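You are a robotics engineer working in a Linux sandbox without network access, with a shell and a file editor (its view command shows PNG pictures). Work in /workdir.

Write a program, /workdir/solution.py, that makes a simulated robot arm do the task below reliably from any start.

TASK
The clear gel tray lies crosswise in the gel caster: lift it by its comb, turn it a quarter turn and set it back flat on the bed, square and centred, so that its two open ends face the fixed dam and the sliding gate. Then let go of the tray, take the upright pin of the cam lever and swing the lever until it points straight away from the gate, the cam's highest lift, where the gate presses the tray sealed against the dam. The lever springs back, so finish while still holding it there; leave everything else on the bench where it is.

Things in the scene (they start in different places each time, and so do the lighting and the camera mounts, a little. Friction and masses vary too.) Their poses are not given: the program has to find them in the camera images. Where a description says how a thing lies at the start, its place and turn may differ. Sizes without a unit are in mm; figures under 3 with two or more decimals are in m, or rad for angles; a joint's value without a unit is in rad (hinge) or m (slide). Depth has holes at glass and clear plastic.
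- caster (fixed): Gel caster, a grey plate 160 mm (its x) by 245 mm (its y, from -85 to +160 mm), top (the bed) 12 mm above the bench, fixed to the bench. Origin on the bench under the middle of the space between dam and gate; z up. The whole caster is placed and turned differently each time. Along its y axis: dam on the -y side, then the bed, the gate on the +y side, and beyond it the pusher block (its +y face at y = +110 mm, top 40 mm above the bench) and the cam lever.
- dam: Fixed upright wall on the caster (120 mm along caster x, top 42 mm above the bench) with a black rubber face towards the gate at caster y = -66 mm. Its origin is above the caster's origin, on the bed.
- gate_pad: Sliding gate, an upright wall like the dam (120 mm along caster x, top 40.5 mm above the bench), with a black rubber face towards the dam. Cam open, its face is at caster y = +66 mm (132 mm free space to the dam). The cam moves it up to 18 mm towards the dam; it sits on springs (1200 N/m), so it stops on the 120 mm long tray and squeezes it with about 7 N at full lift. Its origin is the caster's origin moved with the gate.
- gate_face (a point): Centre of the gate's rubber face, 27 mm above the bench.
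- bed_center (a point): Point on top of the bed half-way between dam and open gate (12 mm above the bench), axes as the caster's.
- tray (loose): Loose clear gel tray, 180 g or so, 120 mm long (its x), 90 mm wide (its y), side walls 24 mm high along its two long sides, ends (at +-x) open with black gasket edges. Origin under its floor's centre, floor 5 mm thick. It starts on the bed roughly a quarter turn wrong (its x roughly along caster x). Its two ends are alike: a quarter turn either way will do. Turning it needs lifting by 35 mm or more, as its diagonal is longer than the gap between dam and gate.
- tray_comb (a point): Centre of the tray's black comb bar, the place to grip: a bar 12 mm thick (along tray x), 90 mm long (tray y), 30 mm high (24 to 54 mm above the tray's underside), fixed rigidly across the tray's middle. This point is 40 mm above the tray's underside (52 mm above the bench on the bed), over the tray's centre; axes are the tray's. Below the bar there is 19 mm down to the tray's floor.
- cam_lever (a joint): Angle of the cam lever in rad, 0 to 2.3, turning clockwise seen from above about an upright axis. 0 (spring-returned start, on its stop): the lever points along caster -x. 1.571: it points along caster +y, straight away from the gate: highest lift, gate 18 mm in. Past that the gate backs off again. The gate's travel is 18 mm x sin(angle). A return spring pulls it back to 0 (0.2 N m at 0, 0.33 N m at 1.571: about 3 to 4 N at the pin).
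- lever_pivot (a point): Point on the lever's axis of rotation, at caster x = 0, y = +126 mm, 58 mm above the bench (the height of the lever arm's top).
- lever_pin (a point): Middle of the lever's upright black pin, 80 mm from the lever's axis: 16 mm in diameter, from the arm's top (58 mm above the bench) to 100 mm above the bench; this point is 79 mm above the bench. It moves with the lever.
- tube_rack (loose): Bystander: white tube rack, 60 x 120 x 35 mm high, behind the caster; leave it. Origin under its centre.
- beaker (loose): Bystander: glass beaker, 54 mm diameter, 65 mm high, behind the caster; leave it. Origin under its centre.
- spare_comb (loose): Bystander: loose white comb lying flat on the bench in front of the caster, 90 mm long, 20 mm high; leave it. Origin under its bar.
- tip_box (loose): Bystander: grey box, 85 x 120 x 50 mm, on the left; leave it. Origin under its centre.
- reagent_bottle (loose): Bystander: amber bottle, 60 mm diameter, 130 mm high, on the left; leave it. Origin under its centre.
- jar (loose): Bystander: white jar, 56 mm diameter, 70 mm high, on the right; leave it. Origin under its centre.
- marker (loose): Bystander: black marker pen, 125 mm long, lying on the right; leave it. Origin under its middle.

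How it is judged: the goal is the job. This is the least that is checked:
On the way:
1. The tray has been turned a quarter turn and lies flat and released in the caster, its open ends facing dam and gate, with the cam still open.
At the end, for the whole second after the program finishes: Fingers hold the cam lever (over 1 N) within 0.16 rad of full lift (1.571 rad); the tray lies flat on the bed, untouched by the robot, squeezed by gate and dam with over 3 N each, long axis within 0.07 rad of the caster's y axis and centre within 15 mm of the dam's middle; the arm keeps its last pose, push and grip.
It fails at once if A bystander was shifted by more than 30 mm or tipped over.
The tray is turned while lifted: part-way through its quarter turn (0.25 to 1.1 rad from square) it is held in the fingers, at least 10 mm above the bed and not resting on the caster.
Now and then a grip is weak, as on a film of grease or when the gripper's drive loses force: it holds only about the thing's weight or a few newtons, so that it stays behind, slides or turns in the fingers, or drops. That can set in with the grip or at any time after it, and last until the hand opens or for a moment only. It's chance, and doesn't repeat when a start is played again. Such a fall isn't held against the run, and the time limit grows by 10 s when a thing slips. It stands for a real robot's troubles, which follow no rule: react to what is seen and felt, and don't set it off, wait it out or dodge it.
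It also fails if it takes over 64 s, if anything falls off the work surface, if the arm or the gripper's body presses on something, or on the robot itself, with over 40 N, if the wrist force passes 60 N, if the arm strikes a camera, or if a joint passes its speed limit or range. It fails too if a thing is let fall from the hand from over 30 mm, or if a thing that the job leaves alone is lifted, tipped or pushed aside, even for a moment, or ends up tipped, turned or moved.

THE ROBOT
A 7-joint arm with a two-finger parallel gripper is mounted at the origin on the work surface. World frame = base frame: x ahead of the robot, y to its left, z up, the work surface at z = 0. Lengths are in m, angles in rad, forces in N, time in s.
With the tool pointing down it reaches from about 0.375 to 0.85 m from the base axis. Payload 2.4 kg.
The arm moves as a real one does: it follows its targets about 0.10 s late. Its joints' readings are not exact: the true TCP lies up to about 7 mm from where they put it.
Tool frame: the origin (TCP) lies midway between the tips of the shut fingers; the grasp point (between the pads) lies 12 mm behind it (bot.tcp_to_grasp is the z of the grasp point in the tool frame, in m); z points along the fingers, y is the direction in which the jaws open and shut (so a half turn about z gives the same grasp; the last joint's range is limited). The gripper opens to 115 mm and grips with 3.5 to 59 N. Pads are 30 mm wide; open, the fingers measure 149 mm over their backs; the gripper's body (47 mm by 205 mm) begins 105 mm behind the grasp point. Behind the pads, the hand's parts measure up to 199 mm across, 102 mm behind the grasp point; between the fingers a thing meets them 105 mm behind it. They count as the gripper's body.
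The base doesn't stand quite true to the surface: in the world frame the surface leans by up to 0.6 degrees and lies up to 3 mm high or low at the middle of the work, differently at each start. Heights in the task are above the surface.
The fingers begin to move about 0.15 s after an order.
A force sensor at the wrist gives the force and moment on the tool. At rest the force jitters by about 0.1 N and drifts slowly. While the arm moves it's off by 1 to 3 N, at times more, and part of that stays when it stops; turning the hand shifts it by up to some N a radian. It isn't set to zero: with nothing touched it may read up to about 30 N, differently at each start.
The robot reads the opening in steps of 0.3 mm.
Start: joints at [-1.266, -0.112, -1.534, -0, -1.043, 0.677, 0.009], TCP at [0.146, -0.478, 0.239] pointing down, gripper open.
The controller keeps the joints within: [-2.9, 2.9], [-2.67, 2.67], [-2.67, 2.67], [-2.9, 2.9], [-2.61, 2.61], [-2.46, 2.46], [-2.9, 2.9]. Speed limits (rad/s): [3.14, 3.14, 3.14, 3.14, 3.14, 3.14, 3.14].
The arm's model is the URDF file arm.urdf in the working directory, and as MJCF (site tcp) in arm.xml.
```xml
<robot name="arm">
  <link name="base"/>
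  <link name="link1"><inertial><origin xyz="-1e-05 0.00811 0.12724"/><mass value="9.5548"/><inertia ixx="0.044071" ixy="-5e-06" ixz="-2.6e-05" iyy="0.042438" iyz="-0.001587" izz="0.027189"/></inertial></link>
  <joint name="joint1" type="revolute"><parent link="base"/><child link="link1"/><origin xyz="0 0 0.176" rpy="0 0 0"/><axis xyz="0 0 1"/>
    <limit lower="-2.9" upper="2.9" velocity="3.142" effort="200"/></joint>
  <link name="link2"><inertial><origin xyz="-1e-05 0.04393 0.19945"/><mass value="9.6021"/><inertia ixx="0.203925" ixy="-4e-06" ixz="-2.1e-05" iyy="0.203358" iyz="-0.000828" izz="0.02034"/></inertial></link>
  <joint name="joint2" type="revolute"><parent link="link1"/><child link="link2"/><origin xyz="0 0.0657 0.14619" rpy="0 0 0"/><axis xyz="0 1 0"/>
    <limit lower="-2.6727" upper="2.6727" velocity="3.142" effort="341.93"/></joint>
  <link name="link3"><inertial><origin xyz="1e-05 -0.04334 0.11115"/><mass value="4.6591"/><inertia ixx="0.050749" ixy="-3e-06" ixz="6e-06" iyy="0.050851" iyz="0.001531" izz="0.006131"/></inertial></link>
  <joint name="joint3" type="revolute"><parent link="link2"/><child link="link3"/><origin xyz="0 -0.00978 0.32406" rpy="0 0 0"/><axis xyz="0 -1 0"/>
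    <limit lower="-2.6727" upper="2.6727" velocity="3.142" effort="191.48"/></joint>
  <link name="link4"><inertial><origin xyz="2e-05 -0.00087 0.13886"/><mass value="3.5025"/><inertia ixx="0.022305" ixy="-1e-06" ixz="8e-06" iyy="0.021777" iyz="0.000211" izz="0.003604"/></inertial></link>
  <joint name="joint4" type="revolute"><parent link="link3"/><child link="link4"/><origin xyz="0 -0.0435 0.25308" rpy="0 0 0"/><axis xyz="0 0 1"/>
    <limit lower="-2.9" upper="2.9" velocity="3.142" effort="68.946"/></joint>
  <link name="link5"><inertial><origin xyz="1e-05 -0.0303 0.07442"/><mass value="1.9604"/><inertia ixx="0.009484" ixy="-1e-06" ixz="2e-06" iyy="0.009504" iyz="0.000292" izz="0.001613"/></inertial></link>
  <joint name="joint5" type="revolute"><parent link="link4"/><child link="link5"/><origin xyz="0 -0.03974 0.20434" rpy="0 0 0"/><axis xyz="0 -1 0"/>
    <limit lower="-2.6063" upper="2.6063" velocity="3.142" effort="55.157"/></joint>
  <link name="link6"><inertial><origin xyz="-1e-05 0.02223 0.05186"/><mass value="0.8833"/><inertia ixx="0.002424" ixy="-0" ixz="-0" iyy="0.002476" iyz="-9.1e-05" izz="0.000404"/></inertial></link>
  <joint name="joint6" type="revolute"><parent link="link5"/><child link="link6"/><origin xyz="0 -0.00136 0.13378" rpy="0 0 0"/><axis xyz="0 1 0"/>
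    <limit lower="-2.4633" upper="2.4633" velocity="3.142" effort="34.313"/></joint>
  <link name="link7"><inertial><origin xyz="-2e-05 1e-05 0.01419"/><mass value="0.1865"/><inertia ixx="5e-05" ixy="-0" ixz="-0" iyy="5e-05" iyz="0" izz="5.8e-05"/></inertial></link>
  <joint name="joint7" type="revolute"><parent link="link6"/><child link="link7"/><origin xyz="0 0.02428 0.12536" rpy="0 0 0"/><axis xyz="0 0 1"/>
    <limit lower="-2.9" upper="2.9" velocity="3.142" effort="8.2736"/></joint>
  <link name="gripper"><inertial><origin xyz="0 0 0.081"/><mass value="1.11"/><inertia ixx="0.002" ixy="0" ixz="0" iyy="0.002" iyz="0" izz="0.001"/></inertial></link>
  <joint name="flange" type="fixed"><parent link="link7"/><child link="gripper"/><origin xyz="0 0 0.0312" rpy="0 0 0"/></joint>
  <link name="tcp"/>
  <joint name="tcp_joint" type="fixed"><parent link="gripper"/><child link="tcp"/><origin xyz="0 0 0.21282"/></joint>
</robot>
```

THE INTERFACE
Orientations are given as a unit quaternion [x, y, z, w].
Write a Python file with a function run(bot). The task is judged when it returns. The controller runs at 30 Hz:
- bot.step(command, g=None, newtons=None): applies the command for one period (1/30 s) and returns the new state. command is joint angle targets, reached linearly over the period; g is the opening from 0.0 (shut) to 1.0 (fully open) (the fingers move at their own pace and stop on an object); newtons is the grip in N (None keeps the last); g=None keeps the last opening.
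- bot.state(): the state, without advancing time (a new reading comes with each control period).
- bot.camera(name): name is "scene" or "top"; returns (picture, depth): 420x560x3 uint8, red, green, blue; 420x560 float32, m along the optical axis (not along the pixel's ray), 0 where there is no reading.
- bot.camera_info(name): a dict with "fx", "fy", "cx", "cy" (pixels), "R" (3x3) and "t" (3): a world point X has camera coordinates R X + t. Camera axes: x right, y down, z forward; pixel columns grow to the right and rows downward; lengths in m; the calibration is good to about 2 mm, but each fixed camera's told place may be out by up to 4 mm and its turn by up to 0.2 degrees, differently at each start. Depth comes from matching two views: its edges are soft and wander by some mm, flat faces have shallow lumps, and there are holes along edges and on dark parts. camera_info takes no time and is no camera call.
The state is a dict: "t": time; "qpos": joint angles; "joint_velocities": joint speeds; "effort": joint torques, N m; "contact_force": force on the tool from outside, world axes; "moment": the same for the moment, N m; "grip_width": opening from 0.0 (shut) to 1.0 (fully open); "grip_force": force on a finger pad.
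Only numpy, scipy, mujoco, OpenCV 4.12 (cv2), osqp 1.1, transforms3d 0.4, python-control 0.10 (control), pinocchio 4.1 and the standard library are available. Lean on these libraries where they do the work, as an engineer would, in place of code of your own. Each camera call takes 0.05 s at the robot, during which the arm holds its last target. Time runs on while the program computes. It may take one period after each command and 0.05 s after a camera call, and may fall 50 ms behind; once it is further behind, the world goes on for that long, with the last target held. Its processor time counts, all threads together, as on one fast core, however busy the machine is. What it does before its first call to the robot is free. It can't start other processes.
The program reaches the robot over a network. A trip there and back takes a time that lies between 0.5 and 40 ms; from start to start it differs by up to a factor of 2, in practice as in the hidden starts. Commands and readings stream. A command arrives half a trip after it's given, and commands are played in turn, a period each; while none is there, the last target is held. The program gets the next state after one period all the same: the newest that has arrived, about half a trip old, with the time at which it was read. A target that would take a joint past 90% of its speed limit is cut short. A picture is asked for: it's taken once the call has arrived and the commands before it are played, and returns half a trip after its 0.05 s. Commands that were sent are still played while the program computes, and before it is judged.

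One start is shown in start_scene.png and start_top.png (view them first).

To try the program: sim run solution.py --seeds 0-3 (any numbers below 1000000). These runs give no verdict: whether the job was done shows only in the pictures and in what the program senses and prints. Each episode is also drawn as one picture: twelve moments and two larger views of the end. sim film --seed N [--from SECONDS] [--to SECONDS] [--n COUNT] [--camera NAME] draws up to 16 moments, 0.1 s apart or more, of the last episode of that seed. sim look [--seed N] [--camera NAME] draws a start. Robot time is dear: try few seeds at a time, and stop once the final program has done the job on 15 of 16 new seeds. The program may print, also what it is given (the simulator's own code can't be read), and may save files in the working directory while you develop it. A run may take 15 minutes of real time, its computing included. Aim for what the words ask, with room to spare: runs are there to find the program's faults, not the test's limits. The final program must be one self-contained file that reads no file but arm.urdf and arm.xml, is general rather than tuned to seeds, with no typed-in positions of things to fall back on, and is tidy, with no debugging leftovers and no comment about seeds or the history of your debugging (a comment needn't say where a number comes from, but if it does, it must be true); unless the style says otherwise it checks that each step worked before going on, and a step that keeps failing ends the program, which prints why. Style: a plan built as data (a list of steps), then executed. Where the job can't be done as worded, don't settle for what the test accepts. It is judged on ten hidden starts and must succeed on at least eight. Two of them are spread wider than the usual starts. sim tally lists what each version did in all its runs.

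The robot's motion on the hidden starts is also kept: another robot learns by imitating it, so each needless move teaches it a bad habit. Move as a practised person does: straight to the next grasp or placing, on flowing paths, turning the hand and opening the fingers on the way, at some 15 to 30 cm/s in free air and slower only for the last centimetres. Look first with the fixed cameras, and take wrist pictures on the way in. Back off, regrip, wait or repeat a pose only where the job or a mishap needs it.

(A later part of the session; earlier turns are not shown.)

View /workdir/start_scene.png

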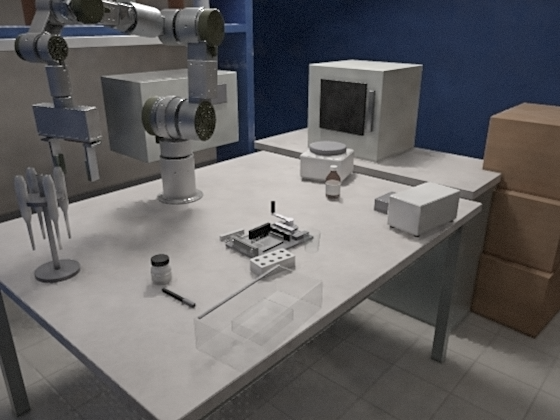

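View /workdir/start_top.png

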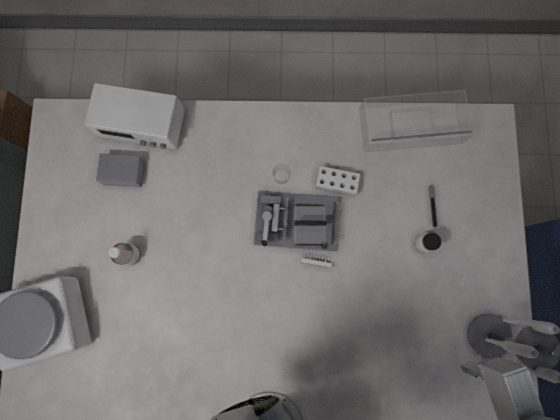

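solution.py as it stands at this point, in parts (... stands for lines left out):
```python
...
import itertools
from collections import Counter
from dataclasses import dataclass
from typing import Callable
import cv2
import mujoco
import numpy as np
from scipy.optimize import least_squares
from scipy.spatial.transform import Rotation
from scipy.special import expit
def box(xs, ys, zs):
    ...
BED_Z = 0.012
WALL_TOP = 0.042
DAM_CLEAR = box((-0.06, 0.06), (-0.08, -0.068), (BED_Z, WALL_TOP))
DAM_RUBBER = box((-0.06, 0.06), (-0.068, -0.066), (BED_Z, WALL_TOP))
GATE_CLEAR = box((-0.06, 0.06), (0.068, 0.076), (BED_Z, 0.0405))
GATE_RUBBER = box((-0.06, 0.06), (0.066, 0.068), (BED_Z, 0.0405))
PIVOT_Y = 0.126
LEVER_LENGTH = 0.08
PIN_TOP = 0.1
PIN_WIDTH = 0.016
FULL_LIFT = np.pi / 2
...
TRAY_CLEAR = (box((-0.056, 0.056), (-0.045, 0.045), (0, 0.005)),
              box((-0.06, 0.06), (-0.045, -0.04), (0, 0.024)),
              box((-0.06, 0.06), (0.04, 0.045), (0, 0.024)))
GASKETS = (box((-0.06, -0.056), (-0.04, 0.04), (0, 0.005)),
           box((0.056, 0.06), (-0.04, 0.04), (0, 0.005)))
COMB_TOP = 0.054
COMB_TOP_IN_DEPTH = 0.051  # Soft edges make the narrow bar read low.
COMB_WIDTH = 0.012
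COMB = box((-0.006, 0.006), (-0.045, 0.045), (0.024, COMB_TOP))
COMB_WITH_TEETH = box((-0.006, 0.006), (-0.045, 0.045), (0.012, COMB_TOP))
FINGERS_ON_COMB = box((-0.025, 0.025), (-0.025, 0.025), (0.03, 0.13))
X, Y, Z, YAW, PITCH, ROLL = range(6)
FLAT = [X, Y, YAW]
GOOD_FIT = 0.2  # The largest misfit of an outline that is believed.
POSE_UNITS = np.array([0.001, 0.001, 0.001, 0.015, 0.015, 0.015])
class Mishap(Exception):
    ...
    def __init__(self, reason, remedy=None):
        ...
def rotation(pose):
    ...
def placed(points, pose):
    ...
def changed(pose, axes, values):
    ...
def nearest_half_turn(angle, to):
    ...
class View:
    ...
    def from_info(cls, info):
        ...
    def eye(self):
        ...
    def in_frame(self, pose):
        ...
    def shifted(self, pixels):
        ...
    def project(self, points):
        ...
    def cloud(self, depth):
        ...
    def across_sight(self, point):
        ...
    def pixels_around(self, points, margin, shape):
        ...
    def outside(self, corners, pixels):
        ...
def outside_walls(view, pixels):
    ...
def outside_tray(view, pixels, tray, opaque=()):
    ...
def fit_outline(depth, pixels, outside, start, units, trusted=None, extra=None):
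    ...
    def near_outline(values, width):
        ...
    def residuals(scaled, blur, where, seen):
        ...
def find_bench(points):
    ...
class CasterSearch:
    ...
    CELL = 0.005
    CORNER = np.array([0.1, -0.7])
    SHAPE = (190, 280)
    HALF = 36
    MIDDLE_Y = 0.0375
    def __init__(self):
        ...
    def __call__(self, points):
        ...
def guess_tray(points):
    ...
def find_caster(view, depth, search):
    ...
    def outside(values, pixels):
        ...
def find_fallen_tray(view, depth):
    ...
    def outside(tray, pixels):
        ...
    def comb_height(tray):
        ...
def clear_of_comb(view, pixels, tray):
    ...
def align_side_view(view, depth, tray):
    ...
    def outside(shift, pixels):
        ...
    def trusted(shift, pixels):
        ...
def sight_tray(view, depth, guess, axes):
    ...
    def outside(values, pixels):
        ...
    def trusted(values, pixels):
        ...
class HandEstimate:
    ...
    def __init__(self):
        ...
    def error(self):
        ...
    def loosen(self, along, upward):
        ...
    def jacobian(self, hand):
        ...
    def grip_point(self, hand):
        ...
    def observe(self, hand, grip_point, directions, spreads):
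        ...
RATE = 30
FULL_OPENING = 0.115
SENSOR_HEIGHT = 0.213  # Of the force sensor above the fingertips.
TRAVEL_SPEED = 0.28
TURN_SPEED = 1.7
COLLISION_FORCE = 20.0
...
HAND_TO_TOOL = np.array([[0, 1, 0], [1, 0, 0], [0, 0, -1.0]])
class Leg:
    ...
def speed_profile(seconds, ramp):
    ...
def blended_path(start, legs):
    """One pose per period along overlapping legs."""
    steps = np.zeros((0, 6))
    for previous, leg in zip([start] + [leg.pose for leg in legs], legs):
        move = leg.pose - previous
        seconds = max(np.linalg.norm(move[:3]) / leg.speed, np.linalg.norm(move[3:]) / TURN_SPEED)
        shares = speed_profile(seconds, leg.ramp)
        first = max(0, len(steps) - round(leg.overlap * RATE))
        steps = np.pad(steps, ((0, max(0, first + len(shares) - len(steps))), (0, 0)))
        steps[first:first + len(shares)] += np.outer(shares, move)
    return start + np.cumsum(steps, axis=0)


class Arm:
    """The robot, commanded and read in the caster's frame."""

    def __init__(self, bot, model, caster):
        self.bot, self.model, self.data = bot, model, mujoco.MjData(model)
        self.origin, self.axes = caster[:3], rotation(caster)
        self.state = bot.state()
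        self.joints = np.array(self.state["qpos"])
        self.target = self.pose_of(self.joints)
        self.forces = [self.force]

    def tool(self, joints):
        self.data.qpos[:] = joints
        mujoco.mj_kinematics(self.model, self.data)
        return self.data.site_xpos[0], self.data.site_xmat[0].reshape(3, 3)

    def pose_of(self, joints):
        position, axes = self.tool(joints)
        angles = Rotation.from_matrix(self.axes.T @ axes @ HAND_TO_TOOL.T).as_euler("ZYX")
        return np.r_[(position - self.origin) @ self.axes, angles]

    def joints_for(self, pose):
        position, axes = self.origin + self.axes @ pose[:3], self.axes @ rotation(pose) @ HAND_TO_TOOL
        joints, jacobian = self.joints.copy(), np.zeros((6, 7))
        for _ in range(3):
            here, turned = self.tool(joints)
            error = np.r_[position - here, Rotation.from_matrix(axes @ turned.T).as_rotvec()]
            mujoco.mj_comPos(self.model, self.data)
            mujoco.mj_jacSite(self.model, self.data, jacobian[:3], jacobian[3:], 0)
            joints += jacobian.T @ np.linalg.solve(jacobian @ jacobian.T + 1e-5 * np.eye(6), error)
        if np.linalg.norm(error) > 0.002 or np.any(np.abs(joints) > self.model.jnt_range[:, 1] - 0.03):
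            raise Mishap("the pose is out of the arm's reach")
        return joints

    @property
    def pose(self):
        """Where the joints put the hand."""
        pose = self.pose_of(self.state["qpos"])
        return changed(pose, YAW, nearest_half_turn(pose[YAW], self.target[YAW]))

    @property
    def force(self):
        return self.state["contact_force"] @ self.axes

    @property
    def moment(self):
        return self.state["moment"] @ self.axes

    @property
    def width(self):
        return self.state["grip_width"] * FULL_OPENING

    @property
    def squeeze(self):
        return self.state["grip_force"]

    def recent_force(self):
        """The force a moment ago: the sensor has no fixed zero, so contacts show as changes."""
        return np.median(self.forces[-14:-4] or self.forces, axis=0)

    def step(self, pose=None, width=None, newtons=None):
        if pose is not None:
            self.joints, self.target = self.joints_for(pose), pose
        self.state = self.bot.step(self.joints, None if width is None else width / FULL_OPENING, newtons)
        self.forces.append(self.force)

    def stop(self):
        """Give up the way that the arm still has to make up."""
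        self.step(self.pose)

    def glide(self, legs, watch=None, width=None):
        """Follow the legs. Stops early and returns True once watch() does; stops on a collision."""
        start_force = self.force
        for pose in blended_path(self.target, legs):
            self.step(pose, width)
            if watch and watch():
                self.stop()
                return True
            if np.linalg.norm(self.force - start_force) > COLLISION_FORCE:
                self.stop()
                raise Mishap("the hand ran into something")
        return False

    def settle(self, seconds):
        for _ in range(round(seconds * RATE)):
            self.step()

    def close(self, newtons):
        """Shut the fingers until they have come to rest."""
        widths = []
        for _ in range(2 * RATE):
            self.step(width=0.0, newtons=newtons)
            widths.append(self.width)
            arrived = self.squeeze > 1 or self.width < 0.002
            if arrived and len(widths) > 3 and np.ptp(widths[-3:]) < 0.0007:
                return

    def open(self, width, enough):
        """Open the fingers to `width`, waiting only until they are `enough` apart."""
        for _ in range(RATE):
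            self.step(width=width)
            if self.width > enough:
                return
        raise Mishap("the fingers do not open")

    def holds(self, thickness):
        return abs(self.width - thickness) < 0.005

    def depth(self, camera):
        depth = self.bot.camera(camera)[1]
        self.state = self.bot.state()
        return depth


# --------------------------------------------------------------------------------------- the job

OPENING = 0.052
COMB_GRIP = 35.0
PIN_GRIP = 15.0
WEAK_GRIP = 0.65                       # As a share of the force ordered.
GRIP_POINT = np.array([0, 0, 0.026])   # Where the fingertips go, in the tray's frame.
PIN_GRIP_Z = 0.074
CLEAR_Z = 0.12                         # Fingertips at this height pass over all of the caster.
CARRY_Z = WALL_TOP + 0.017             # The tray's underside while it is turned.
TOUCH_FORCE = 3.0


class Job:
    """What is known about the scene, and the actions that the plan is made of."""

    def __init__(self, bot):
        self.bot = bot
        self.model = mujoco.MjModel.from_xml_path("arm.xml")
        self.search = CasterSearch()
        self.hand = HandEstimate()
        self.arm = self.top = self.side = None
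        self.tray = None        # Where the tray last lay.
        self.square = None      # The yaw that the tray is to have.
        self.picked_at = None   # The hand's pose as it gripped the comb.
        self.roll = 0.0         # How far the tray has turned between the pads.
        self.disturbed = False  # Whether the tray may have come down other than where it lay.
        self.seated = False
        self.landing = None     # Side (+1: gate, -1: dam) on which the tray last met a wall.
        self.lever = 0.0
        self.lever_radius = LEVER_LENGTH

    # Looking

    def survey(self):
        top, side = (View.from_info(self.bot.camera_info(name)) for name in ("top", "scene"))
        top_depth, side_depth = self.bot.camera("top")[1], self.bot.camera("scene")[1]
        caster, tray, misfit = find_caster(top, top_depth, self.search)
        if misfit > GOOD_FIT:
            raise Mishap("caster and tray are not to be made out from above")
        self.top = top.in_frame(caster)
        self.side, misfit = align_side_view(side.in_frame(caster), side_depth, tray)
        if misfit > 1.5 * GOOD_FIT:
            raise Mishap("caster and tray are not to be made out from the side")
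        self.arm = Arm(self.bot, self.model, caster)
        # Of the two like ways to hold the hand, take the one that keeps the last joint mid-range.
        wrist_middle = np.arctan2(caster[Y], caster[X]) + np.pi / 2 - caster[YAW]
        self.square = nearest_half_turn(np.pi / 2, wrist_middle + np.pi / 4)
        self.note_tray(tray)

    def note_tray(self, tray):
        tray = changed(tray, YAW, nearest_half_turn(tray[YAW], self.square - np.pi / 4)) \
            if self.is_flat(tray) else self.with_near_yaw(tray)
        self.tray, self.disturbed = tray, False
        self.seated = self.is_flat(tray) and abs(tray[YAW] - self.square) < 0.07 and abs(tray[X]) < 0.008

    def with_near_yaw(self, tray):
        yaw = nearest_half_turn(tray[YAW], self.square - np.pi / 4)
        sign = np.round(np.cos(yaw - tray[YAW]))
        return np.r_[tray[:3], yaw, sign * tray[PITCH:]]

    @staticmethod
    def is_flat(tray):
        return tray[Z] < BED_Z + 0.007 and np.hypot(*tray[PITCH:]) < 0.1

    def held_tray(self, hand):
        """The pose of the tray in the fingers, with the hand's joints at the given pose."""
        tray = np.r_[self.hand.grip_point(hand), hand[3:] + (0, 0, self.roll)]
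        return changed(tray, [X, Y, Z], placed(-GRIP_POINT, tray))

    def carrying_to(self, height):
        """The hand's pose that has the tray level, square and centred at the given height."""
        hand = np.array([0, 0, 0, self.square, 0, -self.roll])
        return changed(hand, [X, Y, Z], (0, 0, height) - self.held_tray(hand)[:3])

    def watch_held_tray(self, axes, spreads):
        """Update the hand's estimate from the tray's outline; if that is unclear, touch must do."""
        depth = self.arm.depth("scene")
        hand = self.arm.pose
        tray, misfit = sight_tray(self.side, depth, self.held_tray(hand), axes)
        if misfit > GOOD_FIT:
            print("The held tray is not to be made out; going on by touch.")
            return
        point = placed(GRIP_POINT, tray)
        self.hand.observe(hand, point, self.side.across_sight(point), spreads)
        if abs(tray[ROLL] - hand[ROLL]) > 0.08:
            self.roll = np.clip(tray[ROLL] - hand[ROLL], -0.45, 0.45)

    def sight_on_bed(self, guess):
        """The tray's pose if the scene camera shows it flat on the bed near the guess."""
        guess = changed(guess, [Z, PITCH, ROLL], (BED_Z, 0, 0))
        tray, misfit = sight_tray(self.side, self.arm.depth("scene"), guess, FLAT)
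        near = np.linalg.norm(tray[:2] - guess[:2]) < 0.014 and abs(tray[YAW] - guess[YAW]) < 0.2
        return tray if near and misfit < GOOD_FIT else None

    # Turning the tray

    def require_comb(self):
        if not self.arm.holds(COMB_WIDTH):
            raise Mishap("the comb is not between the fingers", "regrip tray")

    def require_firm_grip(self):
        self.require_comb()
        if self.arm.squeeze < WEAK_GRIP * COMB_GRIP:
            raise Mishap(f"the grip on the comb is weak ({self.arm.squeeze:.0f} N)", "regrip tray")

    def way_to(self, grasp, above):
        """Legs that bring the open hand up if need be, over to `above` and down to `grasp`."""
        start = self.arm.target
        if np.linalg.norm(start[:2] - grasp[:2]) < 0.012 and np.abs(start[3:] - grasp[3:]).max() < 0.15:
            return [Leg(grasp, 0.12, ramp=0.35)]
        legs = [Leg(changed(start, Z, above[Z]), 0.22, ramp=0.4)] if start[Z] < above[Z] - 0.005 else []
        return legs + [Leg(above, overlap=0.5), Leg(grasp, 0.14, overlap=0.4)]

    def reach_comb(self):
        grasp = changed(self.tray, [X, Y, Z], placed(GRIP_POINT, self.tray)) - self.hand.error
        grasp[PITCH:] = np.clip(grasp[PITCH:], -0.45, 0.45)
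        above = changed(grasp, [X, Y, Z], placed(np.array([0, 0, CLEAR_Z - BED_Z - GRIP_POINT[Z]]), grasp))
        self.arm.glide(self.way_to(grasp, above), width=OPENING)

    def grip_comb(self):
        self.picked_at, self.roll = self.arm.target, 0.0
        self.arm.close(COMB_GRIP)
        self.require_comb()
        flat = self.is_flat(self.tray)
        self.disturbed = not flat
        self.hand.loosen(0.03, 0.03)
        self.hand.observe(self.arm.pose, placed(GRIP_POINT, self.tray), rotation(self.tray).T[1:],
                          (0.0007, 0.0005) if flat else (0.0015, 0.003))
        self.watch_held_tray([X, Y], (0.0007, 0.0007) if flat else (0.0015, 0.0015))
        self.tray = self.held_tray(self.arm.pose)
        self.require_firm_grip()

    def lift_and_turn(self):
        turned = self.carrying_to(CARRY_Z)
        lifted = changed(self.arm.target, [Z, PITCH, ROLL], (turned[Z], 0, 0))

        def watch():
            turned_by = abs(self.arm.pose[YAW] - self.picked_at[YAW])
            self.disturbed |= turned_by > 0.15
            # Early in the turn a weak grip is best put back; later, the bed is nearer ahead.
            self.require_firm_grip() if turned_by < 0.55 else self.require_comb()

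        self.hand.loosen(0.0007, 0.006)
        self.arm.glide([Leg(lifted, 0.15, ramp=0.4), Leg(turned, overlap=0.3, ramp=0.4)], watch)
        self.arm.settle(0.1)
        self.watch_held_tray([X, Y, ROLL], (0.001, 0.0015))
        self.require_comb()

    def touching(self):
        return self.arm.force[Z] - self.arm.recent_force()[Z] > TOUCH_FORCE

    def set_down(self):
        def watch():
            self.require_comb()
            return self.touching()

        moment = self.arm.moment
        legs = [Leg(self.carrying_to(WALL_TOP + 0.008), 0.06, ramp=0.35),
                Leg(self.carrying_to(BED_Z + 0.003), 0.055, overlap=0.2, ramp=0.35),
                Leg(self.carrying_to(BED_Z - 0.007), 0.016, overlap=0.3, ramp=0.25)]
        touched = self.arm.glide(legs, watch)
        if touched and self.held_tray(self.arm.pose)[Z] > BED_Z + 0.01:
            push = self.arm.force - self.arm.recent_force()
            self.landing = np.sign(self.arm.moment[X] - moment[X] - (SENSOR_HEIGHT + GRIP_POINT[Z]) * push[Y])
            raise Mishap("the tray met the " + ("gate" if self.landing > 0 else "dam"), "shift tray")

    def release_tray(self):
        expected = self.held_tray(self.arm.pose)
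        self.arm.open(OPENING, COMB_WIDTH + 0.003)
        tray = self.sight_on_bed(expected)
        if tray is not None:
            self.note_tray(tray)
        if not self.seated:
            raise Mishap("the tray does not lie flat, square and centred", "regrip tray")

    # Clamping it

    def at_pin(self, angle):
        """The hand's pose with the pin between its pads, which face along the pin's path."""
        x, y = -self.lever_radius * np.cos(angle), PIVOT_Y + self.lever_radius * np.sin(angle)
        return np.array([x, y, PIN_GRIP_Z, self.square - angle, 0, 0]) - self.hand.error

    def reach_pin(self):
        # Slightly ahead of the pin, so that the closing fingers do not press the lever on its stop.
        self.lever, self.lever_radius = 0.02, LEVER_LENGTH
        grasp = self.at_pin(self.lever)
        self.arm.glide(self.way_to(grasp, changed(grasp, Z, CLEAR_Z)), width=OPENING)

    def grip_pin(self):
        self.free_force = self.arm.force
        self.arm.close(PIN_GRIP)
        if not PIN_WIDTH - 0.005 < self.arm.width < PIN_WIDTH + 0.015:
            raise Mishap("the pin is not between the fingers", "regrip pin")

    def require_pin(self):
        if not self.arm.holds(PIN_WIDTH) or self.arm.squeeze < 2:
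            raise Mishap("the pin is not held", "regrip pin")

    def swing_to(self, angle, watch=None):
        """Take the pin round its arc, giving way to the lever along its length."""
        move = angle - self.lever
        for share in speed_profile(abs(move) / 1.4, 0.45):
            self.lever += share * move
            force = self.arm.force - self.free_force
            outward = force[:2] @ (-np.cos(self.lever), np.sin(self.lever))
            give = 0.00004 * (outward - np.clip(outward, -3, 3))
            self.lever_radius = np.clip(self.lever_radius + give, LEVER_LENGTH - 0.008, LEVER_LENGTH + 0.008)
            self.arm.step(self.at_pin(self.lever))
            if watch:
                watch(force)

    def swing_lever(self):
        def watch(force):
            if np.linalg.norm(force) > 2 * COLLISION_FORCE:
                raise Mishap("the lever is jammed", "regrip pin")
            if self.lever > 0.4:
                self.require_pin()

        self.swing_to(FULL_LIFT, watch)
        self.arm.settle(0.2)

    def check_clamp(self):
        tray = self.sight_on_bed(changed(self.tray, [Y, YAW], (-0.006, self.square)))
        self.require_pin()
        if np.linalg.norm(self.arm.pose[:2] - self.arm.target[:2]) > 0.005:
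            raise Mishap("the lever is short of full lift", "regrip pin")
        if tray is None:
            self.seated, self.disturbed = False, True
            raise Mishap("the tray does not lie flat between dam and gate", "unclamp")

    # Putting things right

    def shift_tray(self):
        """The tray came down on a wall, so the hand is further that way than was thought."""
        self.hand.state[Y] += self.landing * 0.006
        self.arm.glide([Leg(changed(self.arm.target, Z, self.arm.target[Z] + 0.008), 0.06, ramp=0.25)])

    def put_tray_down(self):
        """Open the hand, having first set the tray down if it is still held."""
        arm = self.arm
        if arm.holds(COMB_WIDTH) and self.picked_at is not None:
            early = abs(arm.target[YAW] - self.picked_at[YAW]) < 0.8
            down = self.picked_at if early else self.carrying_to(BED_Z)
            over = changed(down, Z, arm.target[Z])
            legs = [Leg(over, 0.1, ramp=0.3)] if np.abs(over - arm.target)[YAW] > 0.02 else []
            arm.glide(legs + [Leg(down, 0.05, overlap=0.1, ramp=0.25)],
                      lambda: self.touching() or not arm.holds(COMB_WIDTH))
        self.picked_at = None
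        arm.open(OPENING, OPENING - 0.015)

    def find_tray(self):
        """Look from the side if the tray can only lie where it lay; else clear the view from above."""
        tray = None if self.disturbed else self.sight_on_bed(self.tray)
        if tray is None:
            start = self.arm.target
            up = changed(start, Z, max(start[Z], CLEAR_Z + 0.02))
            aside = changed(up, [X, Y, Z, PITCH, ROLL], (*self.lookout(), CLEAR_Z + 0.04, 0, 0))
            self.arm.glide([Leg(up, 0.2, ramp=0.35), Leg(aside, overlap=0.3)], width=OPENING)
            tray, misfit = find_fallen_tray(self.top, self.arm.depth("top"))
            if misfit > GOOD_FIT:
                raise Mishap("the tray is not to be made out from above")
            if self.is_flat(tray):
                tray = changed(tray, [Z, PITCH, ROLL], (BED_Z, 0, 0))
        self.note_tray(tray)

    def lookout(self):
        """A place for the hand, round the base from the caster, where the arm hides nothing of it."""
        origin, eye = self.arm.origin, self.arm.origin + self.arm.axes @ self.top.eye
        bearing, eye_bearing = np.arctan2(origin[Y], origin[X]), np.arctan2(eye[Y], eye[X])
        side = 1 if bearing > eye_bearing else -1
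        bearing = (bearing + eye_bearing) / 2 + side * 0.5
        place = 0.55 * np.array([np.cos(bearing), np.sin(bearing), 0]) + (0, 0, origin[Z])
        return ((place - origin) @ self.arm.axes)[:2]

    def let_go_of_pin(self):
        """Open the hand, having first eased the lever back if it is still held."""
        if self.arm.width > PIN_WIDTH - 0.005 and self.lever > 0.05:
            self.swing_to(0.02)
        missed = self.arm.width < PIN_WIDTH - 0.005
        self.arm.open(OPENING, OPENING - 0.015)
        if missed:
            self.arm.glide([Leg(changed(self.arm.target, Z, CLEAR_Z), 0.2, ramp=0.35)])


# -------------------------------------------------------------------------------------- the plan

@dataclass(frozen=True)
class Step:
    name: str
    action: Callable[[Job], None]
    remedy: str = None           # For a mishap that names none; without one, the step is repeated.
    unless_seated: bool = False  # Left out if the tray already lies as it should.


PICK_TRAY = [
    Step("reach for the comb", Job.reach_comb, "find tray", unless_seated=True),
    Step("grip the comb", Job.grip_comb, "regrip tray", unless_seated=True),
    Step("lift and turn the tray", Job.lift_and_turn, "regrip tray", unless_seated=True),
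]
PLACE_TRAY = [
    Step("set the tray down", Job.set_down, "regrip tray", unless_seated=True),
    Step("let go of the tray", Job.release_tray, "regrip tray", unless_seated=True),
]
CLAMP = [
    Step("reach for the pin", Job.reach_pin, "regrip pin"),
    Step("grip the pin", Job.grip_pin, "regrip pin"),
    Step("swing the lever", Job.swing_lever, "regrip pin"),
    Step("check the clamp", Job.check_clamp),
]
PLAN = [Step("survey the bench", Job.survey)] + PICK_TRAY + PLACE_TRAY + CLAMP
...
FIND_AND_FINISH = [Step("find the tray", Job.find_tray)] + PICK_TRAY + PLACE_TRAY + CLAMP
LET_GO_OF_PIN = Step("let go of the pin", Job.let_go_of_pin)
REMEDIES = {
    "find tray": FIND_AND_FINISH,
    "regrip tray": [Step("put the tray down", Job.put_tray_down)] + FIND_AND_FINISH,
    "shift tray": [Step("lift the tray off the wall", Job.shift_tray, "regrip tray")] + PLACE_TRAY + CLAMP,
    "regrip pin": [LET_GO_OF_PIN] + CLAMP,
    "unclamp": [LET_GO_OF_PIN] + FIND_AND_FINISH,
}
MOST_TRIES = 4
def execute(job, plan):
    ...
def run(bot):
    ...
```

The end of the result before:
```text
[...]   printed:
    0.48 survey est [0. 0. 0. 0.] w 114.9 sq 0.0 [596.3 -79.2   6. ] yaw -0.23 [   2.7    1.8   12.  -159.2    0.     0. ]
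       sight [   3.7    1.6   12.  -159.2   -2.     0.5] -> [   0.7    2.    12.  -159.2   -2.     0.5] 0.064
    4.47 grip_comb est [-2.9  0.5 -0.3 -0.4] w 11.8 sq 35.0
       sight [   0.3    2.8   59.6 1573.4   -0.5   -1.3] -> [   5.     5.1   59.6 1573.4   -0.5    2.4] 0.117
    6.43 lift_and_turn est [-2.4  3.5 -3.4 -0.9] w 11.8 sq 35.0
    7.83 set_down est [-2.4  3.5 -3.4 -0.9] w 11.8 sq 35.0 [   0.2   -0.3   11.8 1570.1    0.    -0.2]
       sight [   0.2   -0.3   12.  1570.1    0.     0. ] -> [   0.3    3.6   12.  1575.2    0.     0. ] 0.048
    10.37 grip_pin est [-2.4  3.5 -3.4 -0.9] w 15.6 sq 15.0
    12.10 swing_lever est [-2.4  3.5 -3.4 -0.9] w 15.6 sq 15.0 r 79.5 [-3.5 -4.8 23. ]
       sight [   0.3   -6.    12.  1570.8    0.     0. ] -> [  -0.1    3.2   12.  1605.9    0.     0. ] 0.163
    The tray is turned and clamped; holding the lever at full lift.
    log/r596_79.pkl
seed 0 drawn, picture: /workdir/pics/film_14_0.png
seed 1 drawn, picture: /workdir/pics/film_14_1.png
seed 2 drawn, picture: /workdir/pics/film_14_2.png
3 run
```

View /workdir/pics/film_14_0.png

```bash
cd /workdir; cat > an3.py <<'E'
import sys,pickle,glob
from solution import *
import matplotlib; matplotlib.use('Agg')
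E
python -c "import matplotlib" ; cat > an3.py <<'E'
import sys,pickle,glob
from solution import *
np.set_printoptions(precision=1,suppress=True,linewidth=200)
tiles=[]
def tile(view,dep,tray,m):
    c=view.project(np.array([0,0,.05])).astype(int);px=np.mgrid[c[0]-38:c[0]+38,c[1]-28:c[1]+28].reshape(2,-1).T
    mm=np.minimum(outside_walls(view,px),outside_tray(view,px,tray,GASKETS))<0;h=dep[px[:,1],px[:,0]]==0;t=clear_of_comb(view,px,tray)
    a=np.full((len(px),3),220,np.uint8);a[mm&h]=60;a[mm&~h]=(0,0,255);a[~mm&h]=(255,100,0);a[~t]=a[~t]//3+(0,100,0)
    a=cv2.resize(a.reshape(76,56,3).transpose(1,0,2),None,fx=4,fy=4,interpolation=0);cv2.putText(a,'%.3f'%m,(5,20),0,.6,(0,0,0),2);return a
def rect(im,v,z):
    g=np.mgrid[.11:-.11:-.001,.23:-.1:-.001];uv=v.project(np.dstack([g[0],g[1],g[0]*0+z])).astype(np.float32)
    a=cv2.convertScaleAbs(cv2.remap(im[...,::-1],uv,None,2),alpha=1.4);a[110,::4]=(0,0,255);return cv2.resize(a,(304,224))
def show(files):
  rows=[]
  for fn in files:
    d=pickle.load(open(fn,'rb'));r=[tile(View(**v),dep,res[0],res[1]) for v,dep,g,ax,res in d['pics'][-4:]]
    r+=[r[0]*0]*(4-len(r));(im,dep),v=d['end']['top'];r.append(rect(im,View(**v),.03))
    (im,dep),v=d['end']['scene'];c=View(**v).project(np.array([0,0.06,.05])).astype(int);r.append(cv2.resize(im[c[1]-35:c[1]+35,c[0]-50:c[0]+50,::-1],(304,224),interpolation=2))
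    rows.append(np.hstack(r))
  cv2.imwrite('v.png',np.vstack(rows))
def trace(fn,tags,every=2):
    L=pickle.load(open(fn,'rb'))['L']
    for i,(tag,t,tg,p,f,m,w,sq,q) in enumerate(L):
        if tag in tags and i%every==0:print(tag,'%.2f'%t,tg[:4]*1e3,(p-tg)[:3]*1e3,f-L[0][4],'%.1f %.1f'%(w*1e3,sq))
if __name__=='__main__':show(sys.argv[1:])
E
python an3.py log/r*; python -c "
from an3 import *
trace('log/r564_137.pkl',('grip_comb','lift_and_turn','set_down','release_tray','grip_pin','swing_lever'))"
```

View /workdir/v.png

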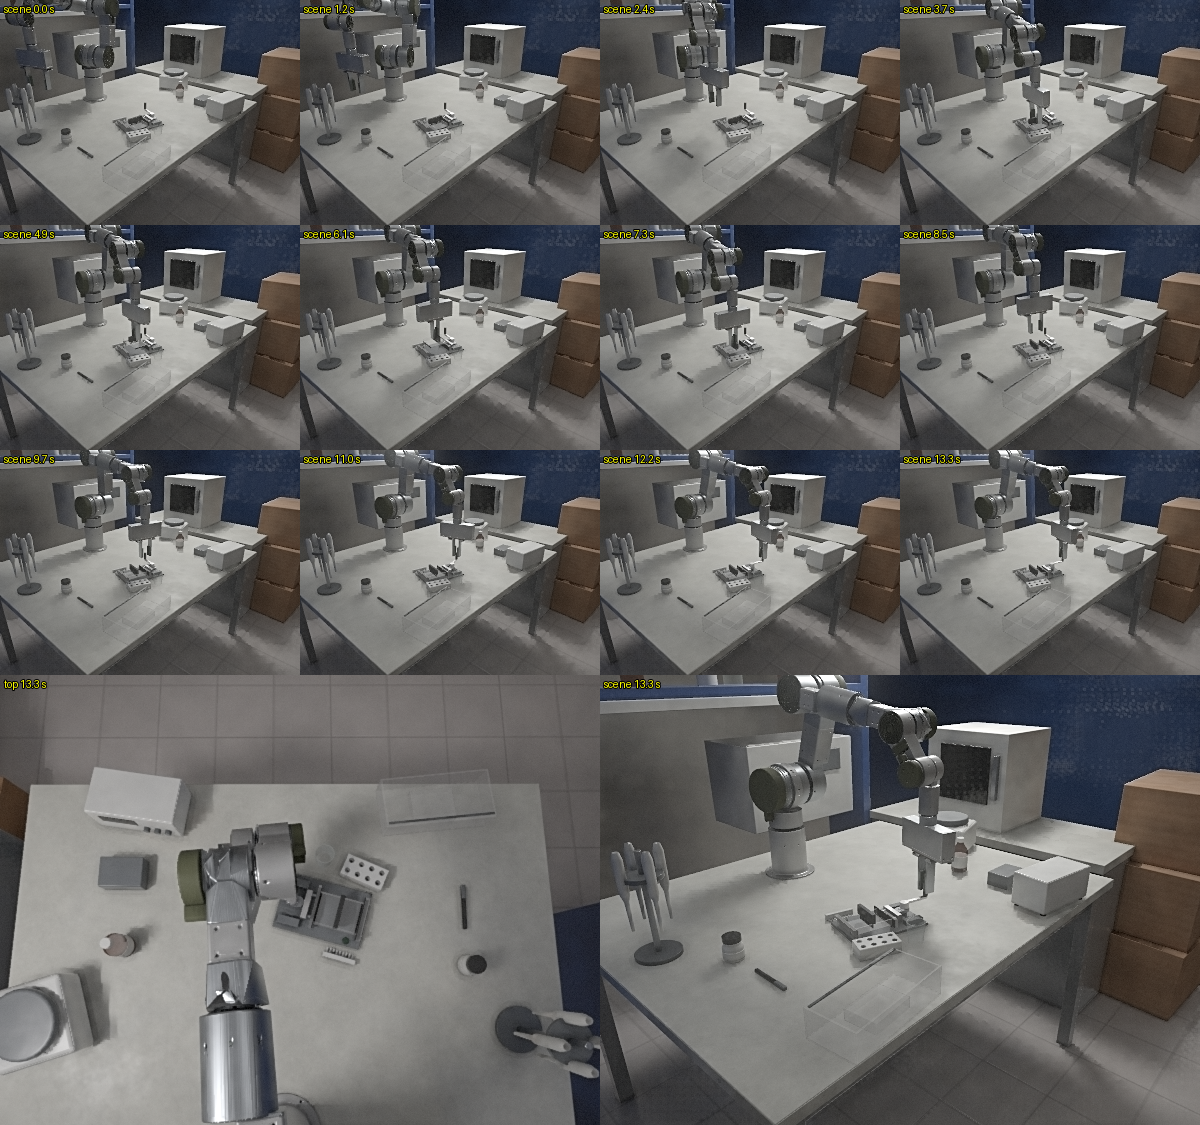

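```text
grip_comb 3.58 [ 7.8  3.1 38.  84.2] [-0.8 -0.2 -0. ] [ 0.1  0.  -0.5] 52.1 0.0
grip_comb 3.65 [ 7.8  3.1 38.  84.2] [ 0.1 -0.1  0.2] [ 0.  -0.  -0.2] 52.1 0.0
grip_comb 3.72 [ 7.8  3.1 38.  84.2] [0.6 0.  0.5] [0.3 0.1 0.2] 52.1 0.0
grip_comb 3.78 [ 7.8  3.1 38.  84.2] [0.2 0.  0.1] [-0.  -0.1 -0. ] 50.0 0.0
grip_comb 3.85 [ 7.8  3.1 38.  84.2] [0.4 0.  0.2] [ 0.4  0.1 -0. ] 43.4 0.0
grip_comb 3.92 [ 7.8  3.1 38.  84.2] [0.6 0.  0.4] [0.3 0.1 0.1] 35.7 0.0
grip_comb 3.98 [ 7.8  3.1 38.  84.2] [0.3 0.  0.2] [-0.1  0.1  0. ] 27.4 0.0
grip_comb 4.05 [ 7.8  3.1 38.  84.2] [ 0.3 -0.   0.2] [ 0.1  0.1 -0. ] 19.1 0.0
grip_comb 4.12 [ 7.8  3.1 38.  84.2] [0.8 0.1 0.4] [0.2 0.1 2.9] 11.8 35.1
grip_comb 4.18 [ 7.8  3.1 38.  84.2] [0.8 0.1 0.4] [ 0.2 -0.1  1.5] 11.8 35.0
lift_and_turn 4.34 [ 7.8  3.1 38.3 84.2] [0.9 0.1 0.2] [0.2 0.4 1.7] 11.8 35.0
lift_and_turn 4.41 [ 7.8  3.1 40.  84.2] [ 0.8  0.1 -1.6] [0.1 0.3 2.4] 11.8 35.0
lift_and_turn 4.47 [ 7.8  3.1 44.4 84.2] [ 0.8  0.1 -6. ] [0.1 0.4 2.3] 11.8 35.0
lift_and_turn 4.54 [ 7.8  3.1 52.  84.2] [  0.8   0.1 -13.6] [0.1 0.4 2. ] 11.8 35.0
lift_and_turn 4.61 [ 7.8  3.1 61.7 84.2] [ -1.1   0.  -22.7] [ 2.5  0.4 -3.6] 11.8 35.0
lift_and_turn 4.67 [ 7.8  3.1 71.4 84.7] [ -7.4  -0.2 -27.2] [-2.2 -1.2 -4.7] 11.8 35.0
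lift_and_turn 4.74 [ 7.8  3.1 79.  93.3] [ -5.3   0.  -23.2] [-0.2 -0.7 -2.6] 11.8 35.0
lift_and_turn 4.81 [  7.6   3.   83.5 125.5] [  0.5   0.3 -13.8] [ 1.2 -1.  -1.3] 11.8 35.0
lift_and_turn 4.88 [  7.3   2.9  85.2 191.3] [ 3.3  0.6 -4.9] [ 1.3 -0.6 -0.3] 11.8 35.0
lift_and_turn 4.94 [  6.9   2.7  85.4 287.2] [ 3.3  0.9 -0.3] [ 1.   0.4 -0.2] 11.8 35.0
lift_and_turn 5.01 [  6.4   2.4  85.4 398.6] [2.5 1.  0.9] [ 1.1 -0.3 -1.8] 11.8 35.0
lift_and_turn 5.08 [  5.9   2.2  85.4 513. ] [2.  1.3 0.9] [-0.1 -0.4 -3.7] 11.8 35.0
lift_and_turn 5.14 [  5.4   2.   85.4 627.4] [2.7 1.5 1.6] [-1.6 -1.1 -4.4] 11.8 35.0
lift_and_turn 5.21 [  4.9   1.8  85.4 741.7] [3.5 1.8 2.5] [ 0.7 -0.9 -2.7] 11.8 35.0
lift_and_turn 5.28 [  4.3   1.5  85.4 856.1] [3.9 2.  3.2] [ 0.1 -0.8 -2.5] 11.8 35.0
lift_and_turn 5.34 [  3.8   1.3  85.4 970.4] [4.2 2.2 3.7] [ 0.   0.  -1.9] 11.8 35.0
lift_and_turn 5.41 [   3.3    1.1   85.4 1084.8] [3.9 2.4 3.7] [-1.2  0.8 -3.4] 11.8 35.0
lift_and_turn 5.47 [   2.8    0.8   85.4 1199.1] [3.5 2.6 3.5] [-0.6 -0.1 -2.1] 11.8 35.0
lift_and_turn 5.54 [   2.3    0.6   85.4 1313. ] [3.3 2.8 3.5] [-0.6  0.2 -1.2] 11.8 35.0
lift_and_turn 5.61 [   1.8    0.4   85.4 1418.7] [3.1 3.  3.6] [-0.4  0.4 -1.9] 11.8 35.0
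lift_and_turn 5.67 [   1.4    0.2   85.4 1500.9] [2.7 3.1 3.6] [ 0.1  0.1 -1.5] 11.8 35.0
lift_and_turn 5.74 [   1.2    0.1   85.4 1549.4] [2.2 3.2 3.6] [-0.1 -0.6 -1.2] 11.8 35.0
lift_and_turn 5.81 [   1.1    0.1   85.4 1567.9] [2.  3.2 3.6] [-0.1 -0.3 -1.8] 11.8 35.0
lift_and_turn 5.88 [   1.1    0.1   85.4 1570.8] [1.9 3.2 3.6] [-0.3 -0.6 -1.8] 11.8 35.0
lift_and_turn 5.94 [   1.1    0.1   85.4 1570.8] [1.8 3.2 3.6] [-0.3 -0.1 -2. ] 11.8 35.0
set_down 6.10 [   1.1    0.1   85.4 1570.8] [1.2 2.3 2.2] [-0.6  0.1 -2.1] 11.8 35.0
set_down 6.17 [   0.9   -0.1   85.1 1570.8] [0.8 1.9 1.8] [-1.  -0.4 -2.1] 11.8 35.0
set_down 6.23 [   0.1   -0.9   84.  1570.8] [1.4 2.1 2.5] [-0.8 -0.4 -2. ] 11.8 35.0
set_down 6.30 [  -1.2   -2.4   82.  1570.8] [2.7 2.9 3.9] [-0.6 -0.5 -1.7] 11.8 35.0
set_down 6.37 [  -2.9   -4.1   79.5 1570.8] [3.4 3.6 4.7] [-0.5 -0.3 -2. ] 11.8 35.0
set_down 6.43 [  -4.2   -5.6   77.5 1570.8] [3.  3.4 4.5] [-0.9 -0.3 -2.3] 11.8 35.0
set_down 6.50 [  -5.    -6.4   76.  1570.8] [1.7 2.2 3.4] [-1.3 -0.7 -2.5] 11.8 35.0
set_down 6.57 [  -5.2   -6.6   74.1 1570.8] [0.1 0.9 3. ] [-1.3 -1.1 -2.6] 11.8 35.0
set_down 6.63 [  -5.2   -6.6   71.3 1570.8] [-0.7  0.   4.2] [-1.  -0.4 -2.1] 11.8 35.0
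set_down 6.70 [  -5.2   -6.6   67.8 1570.8] [-0.8 -0.2  6.4] [ 0.1 -0.1 -1.8] 11.8 35.0
set_down 6.77 [  -5.2   -6.6   64.1 1570.8] [-1.  -0.1  8.7] [-1.2 -0.3 -2.2] 11.8 35.0
set_down 6.83 [  -5.2   -6.6   60.4 1570.8] [ 0.5 -0.1 10.4] [-0.3 -0.4 -1.1] 11.8 35.0
set_down 6.90 [  -5.2   -6.6   56.8 1570.8] [ 1.4 -0.2 10.4] [-0.4 -0.4 -0.6] 11.8 35.0
set_down 6.97 [  -5.2   -6.6   53.1 1570.8] [ 0.3 -0.2  9.1] [-0.7 -0.3 -2. ] 11.8 35.0
set_down 7.03 [  -5.2   -6.6   49.4 1570.8] [-0.5 -0.2  8. ] [-0.3 -0.7 -2.1] 11.8 35.0
set_down 7.10 [  -5.2   -6.6   45.8 1570.8] [-0.3 -0.3  7.5] [-0.6  0.1 -1.7] 11.8 35.0
set_down 7.17 [  -5.2   -6.6   42.6 1570.8] [-0.  -0.3  6.9] [-0.7  0.5 -1.1] 11.8 35.0
set_down 7.23 [  -5.2   -6.6   40.2 1570.8] [-0.  -0.3  5.5] [-0.8  0.4 -2.4] 11.8 35.0
set_down 7.30 [  -5.2   -6.6   38.8 1570.8] [-0.3 -0.4  3.6] [-0.7 -0.3 -2.6] 11.8 35.0
set_down 7.37 [  -5.2   -6.6   37.7 1570.8] [-0.6 -0.4  2.2] [-0.6 -0.1 -2.3] 11.8 35.0
set_down 7.43 [  -5.2   -6.6   36.6 1570.8] [-0.6 -0.3  2. ] [-2.5  0.9  4.3] 11.8 35.0
release_tray 7.50 [  -5.8   -6.9   38.6 1569.9] [ 1.2 -0.  -0. ] [-1.3  0.5  2.6] 11.8 35.0
release_tray 7.57 [  -5.8   -6.9   38.6 1569.9] [ 1.5 -0.1 -0. ] [-1.5 -0.2  1.7] 11.8 35.0
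release_tray 7.63 [  -5.8   -6.9   38.6 1569.9] [ 1.4 -0.1 -0.2] [-2.   0.6  5. ] 11.8 35.0
release_tray 7.70 [  -5.8   -6.9   38.6 1569.9] [ 1.7 -0.  -0.2] [-0.1  0.4  0.1] 13.9 0.0
grip_pin 9.46 [ -78.4  121.    74.  1550.8] [-0.4 -0.5  0.3] [-0.7 -0.3 -0. ] 52.1 0.0
grip_pin 9.53 [ -78.4  121.    74.  1550.8] [ 0.3 -0.1  0.6] [-0.5 -0.2 -0. ] 52.1 0.0
grip_pin 9.59 [ -78.4  121.    74.  1550.8] [0.4 0.1 0.6] [-0.3 -0.2  0.2] 51.7 0.0
grip_pin 9.66 [ -78.4  121.    74.  1550.8] [0.1 0.1 0.4] [-0.7 -0.5 -0. ] 46.8 0.0
grip_pin 9.72 [ -78.4  121.    74.  1550.8] [0.4 0.3 0.6] [-0.6 -0.3 -0. ] 39.6 0.0
grip_pin 9.79 [ -78.4  121.    74.  1550.8] [0.3 0.3 0.5] [-0.8 -0.2  0.1] 31.6 0.0
grip_pin 9.86 [ -78.4  121.    74.  1550.8] [0.2 0.3 0.4] [-0.8 -0.4  0. ] 23.3 0.0
grip_pin 9.93 [ -78.4  121.    74.  1550.8] [0.1 0.1 0.4] [-0.6 -1.   0.7] 15.6 16.8
grip_pin 9.99 [ -78.4  121.    74.  1550.8] [0.1 0.1 0.4] [-0.7 -0.9  1.3] 15.6 15.0
swing_lever 10.06 [ -78.4  121.1   74.  1549.2] [ 0.1 -0.   0.4] [-0.5 -0.7  1.3] 15.6 15.0
swing_lever 10.12 [ -78.3  121.9   74.  1538.8] [ 0.1 -0.9  0.4] [-0.5 -1.   1.2] 15.6 15.0
swing_lever 10.19 [ -78.2  124.3   74.  1509.9] [-0.  -3.1  0.4] [-0.9 -1.   3.5] 15.6 15.0
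swing_lever 10.26 [ -77.9  128.5   74.  1456.7] [-0.4 -6.6  0.3] [-2.  -1.6  6.2] 15.6 15.0
swing_lever 10.32 [ -76.9  134.5   74.  1381.3] [ -1.3 -10.1   0.2] [-1.1 -1.6 13.3] 15.6 15.0
swing_lever 10.39 [ -75.3  141.4   74.  1292.1] [ -2.6 -12.7   0.1] [-2.7 -1.1 15.8] 15.6 15.0
swing_lever 10.46 [ -72.9  148.5   74.  1198.3] [ -4.2 -13.8   0.1] [-3.2 -0.9 15.4] 15.6 15.0
swing_lever 10.53 [ -69.8  155.4   74.  1104.4] [ -5.8 -13.8   0.1] [-3.3 -1.4 17.3] 15.6 15.0
swing_lever 10.59 [ -66.1  161.9   74.  1010.4] [ -7.3 -13.2   0.1] [-3.8 -0.8 17.5] 15.6 15.0
swing_lever 10.66 [-61.8 168.1  74.  916.4] [ -8.7 -12.4   0.1] [-2.9 -1.6 18.3] 15.6 15.0
swing_lever 10.72 [-57.  173.8  74.  822.4] [-10.  -11.4   0.1] [-3.2 -0.6 18.3] 15.6 15.0
swing_lever 10.79 [-51.6 179.1  74.  728.4] [-11.3 -10.5   0.1] [-6.  -2.4 19.1] 15.6 15.0
swing_lever 10.86 [-45.8 183.8  74.  634.4] [-12.4  -9.3   0.1] [-5.2 -0.8 18.4] 15.6 15.0
swing_lever 10.93 [-39.5 188.   74.  540.4] [-13.4  -8.    0.1] [-4.1 -0.1 18.7] 15.6 15.0
swing_lever 10.99 [-32.9 191.6  74.  446.4] [-14.2  -6.7   0.1] [-5.4  1.1 19.2] 15.6 15.0
swing_lever 11.06 [-26.  194.5  74.  352.5] [-15.   -5.2   0.1] [-5.   2.8 20. ] 15.6 15.0
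swing_lever 11.12 [-18.9 196.8  74.  258.7] [-15.4  -3.7   0.1] [-6.2  1.7 20.3] 15.6 15.0
swing_lever 11.19 [-11.9 198.4  74.  169.5] [-15.4  -2.2   0.1] [-6.9  3.3 19.5] 15.6 15.0
swing_lever 11.26 [ -5.9 199.3  74.   94.1] [-14.2  -0.6   0.1] [-5.3  1.3 21.1] 15.6 15.0
swing_lever 11.32 [ -1.7 199.6  74.   40.9] [-11.7   0.7   0.1] [-5.2 -1.9 21.8] 15.6 15.0
swing_lever 11.39 [  0.7 199.7  74.   12. ] [-8.5  1.6  0. ] [-3.4 -4.3 23. ] 15.6 15.0
swing_lever 11.46 [  1.5 199.6  74.    1.6] [-5.2  2.1  0.1] [-2.8 -4.5 23. ] 15.6 15.0
swing_lever 11.53 [  1.6 199.5  74.    0. ] [-3.   2.3  0.1] [-3.5 -4.7 22.9] 15.6 15.0
swing_lever 11.59 [  1.6 199.5  74.    0. ] [-2.   2.3  0.1] [-3.5 -4.1 22.8] 15.6 15.0
swing_lever 11.66 [  1.6 199.5  74.    0. ] [-1.8  2.3  0.1] [-3.1 -4.5 22.1] 15.6 15.0
swing_lever 11.72 [  1.6 199.5  74.    0. ] [-1.8  2.3  0.1] [-3.  -4.5 21.9] 15.6 15.0
```

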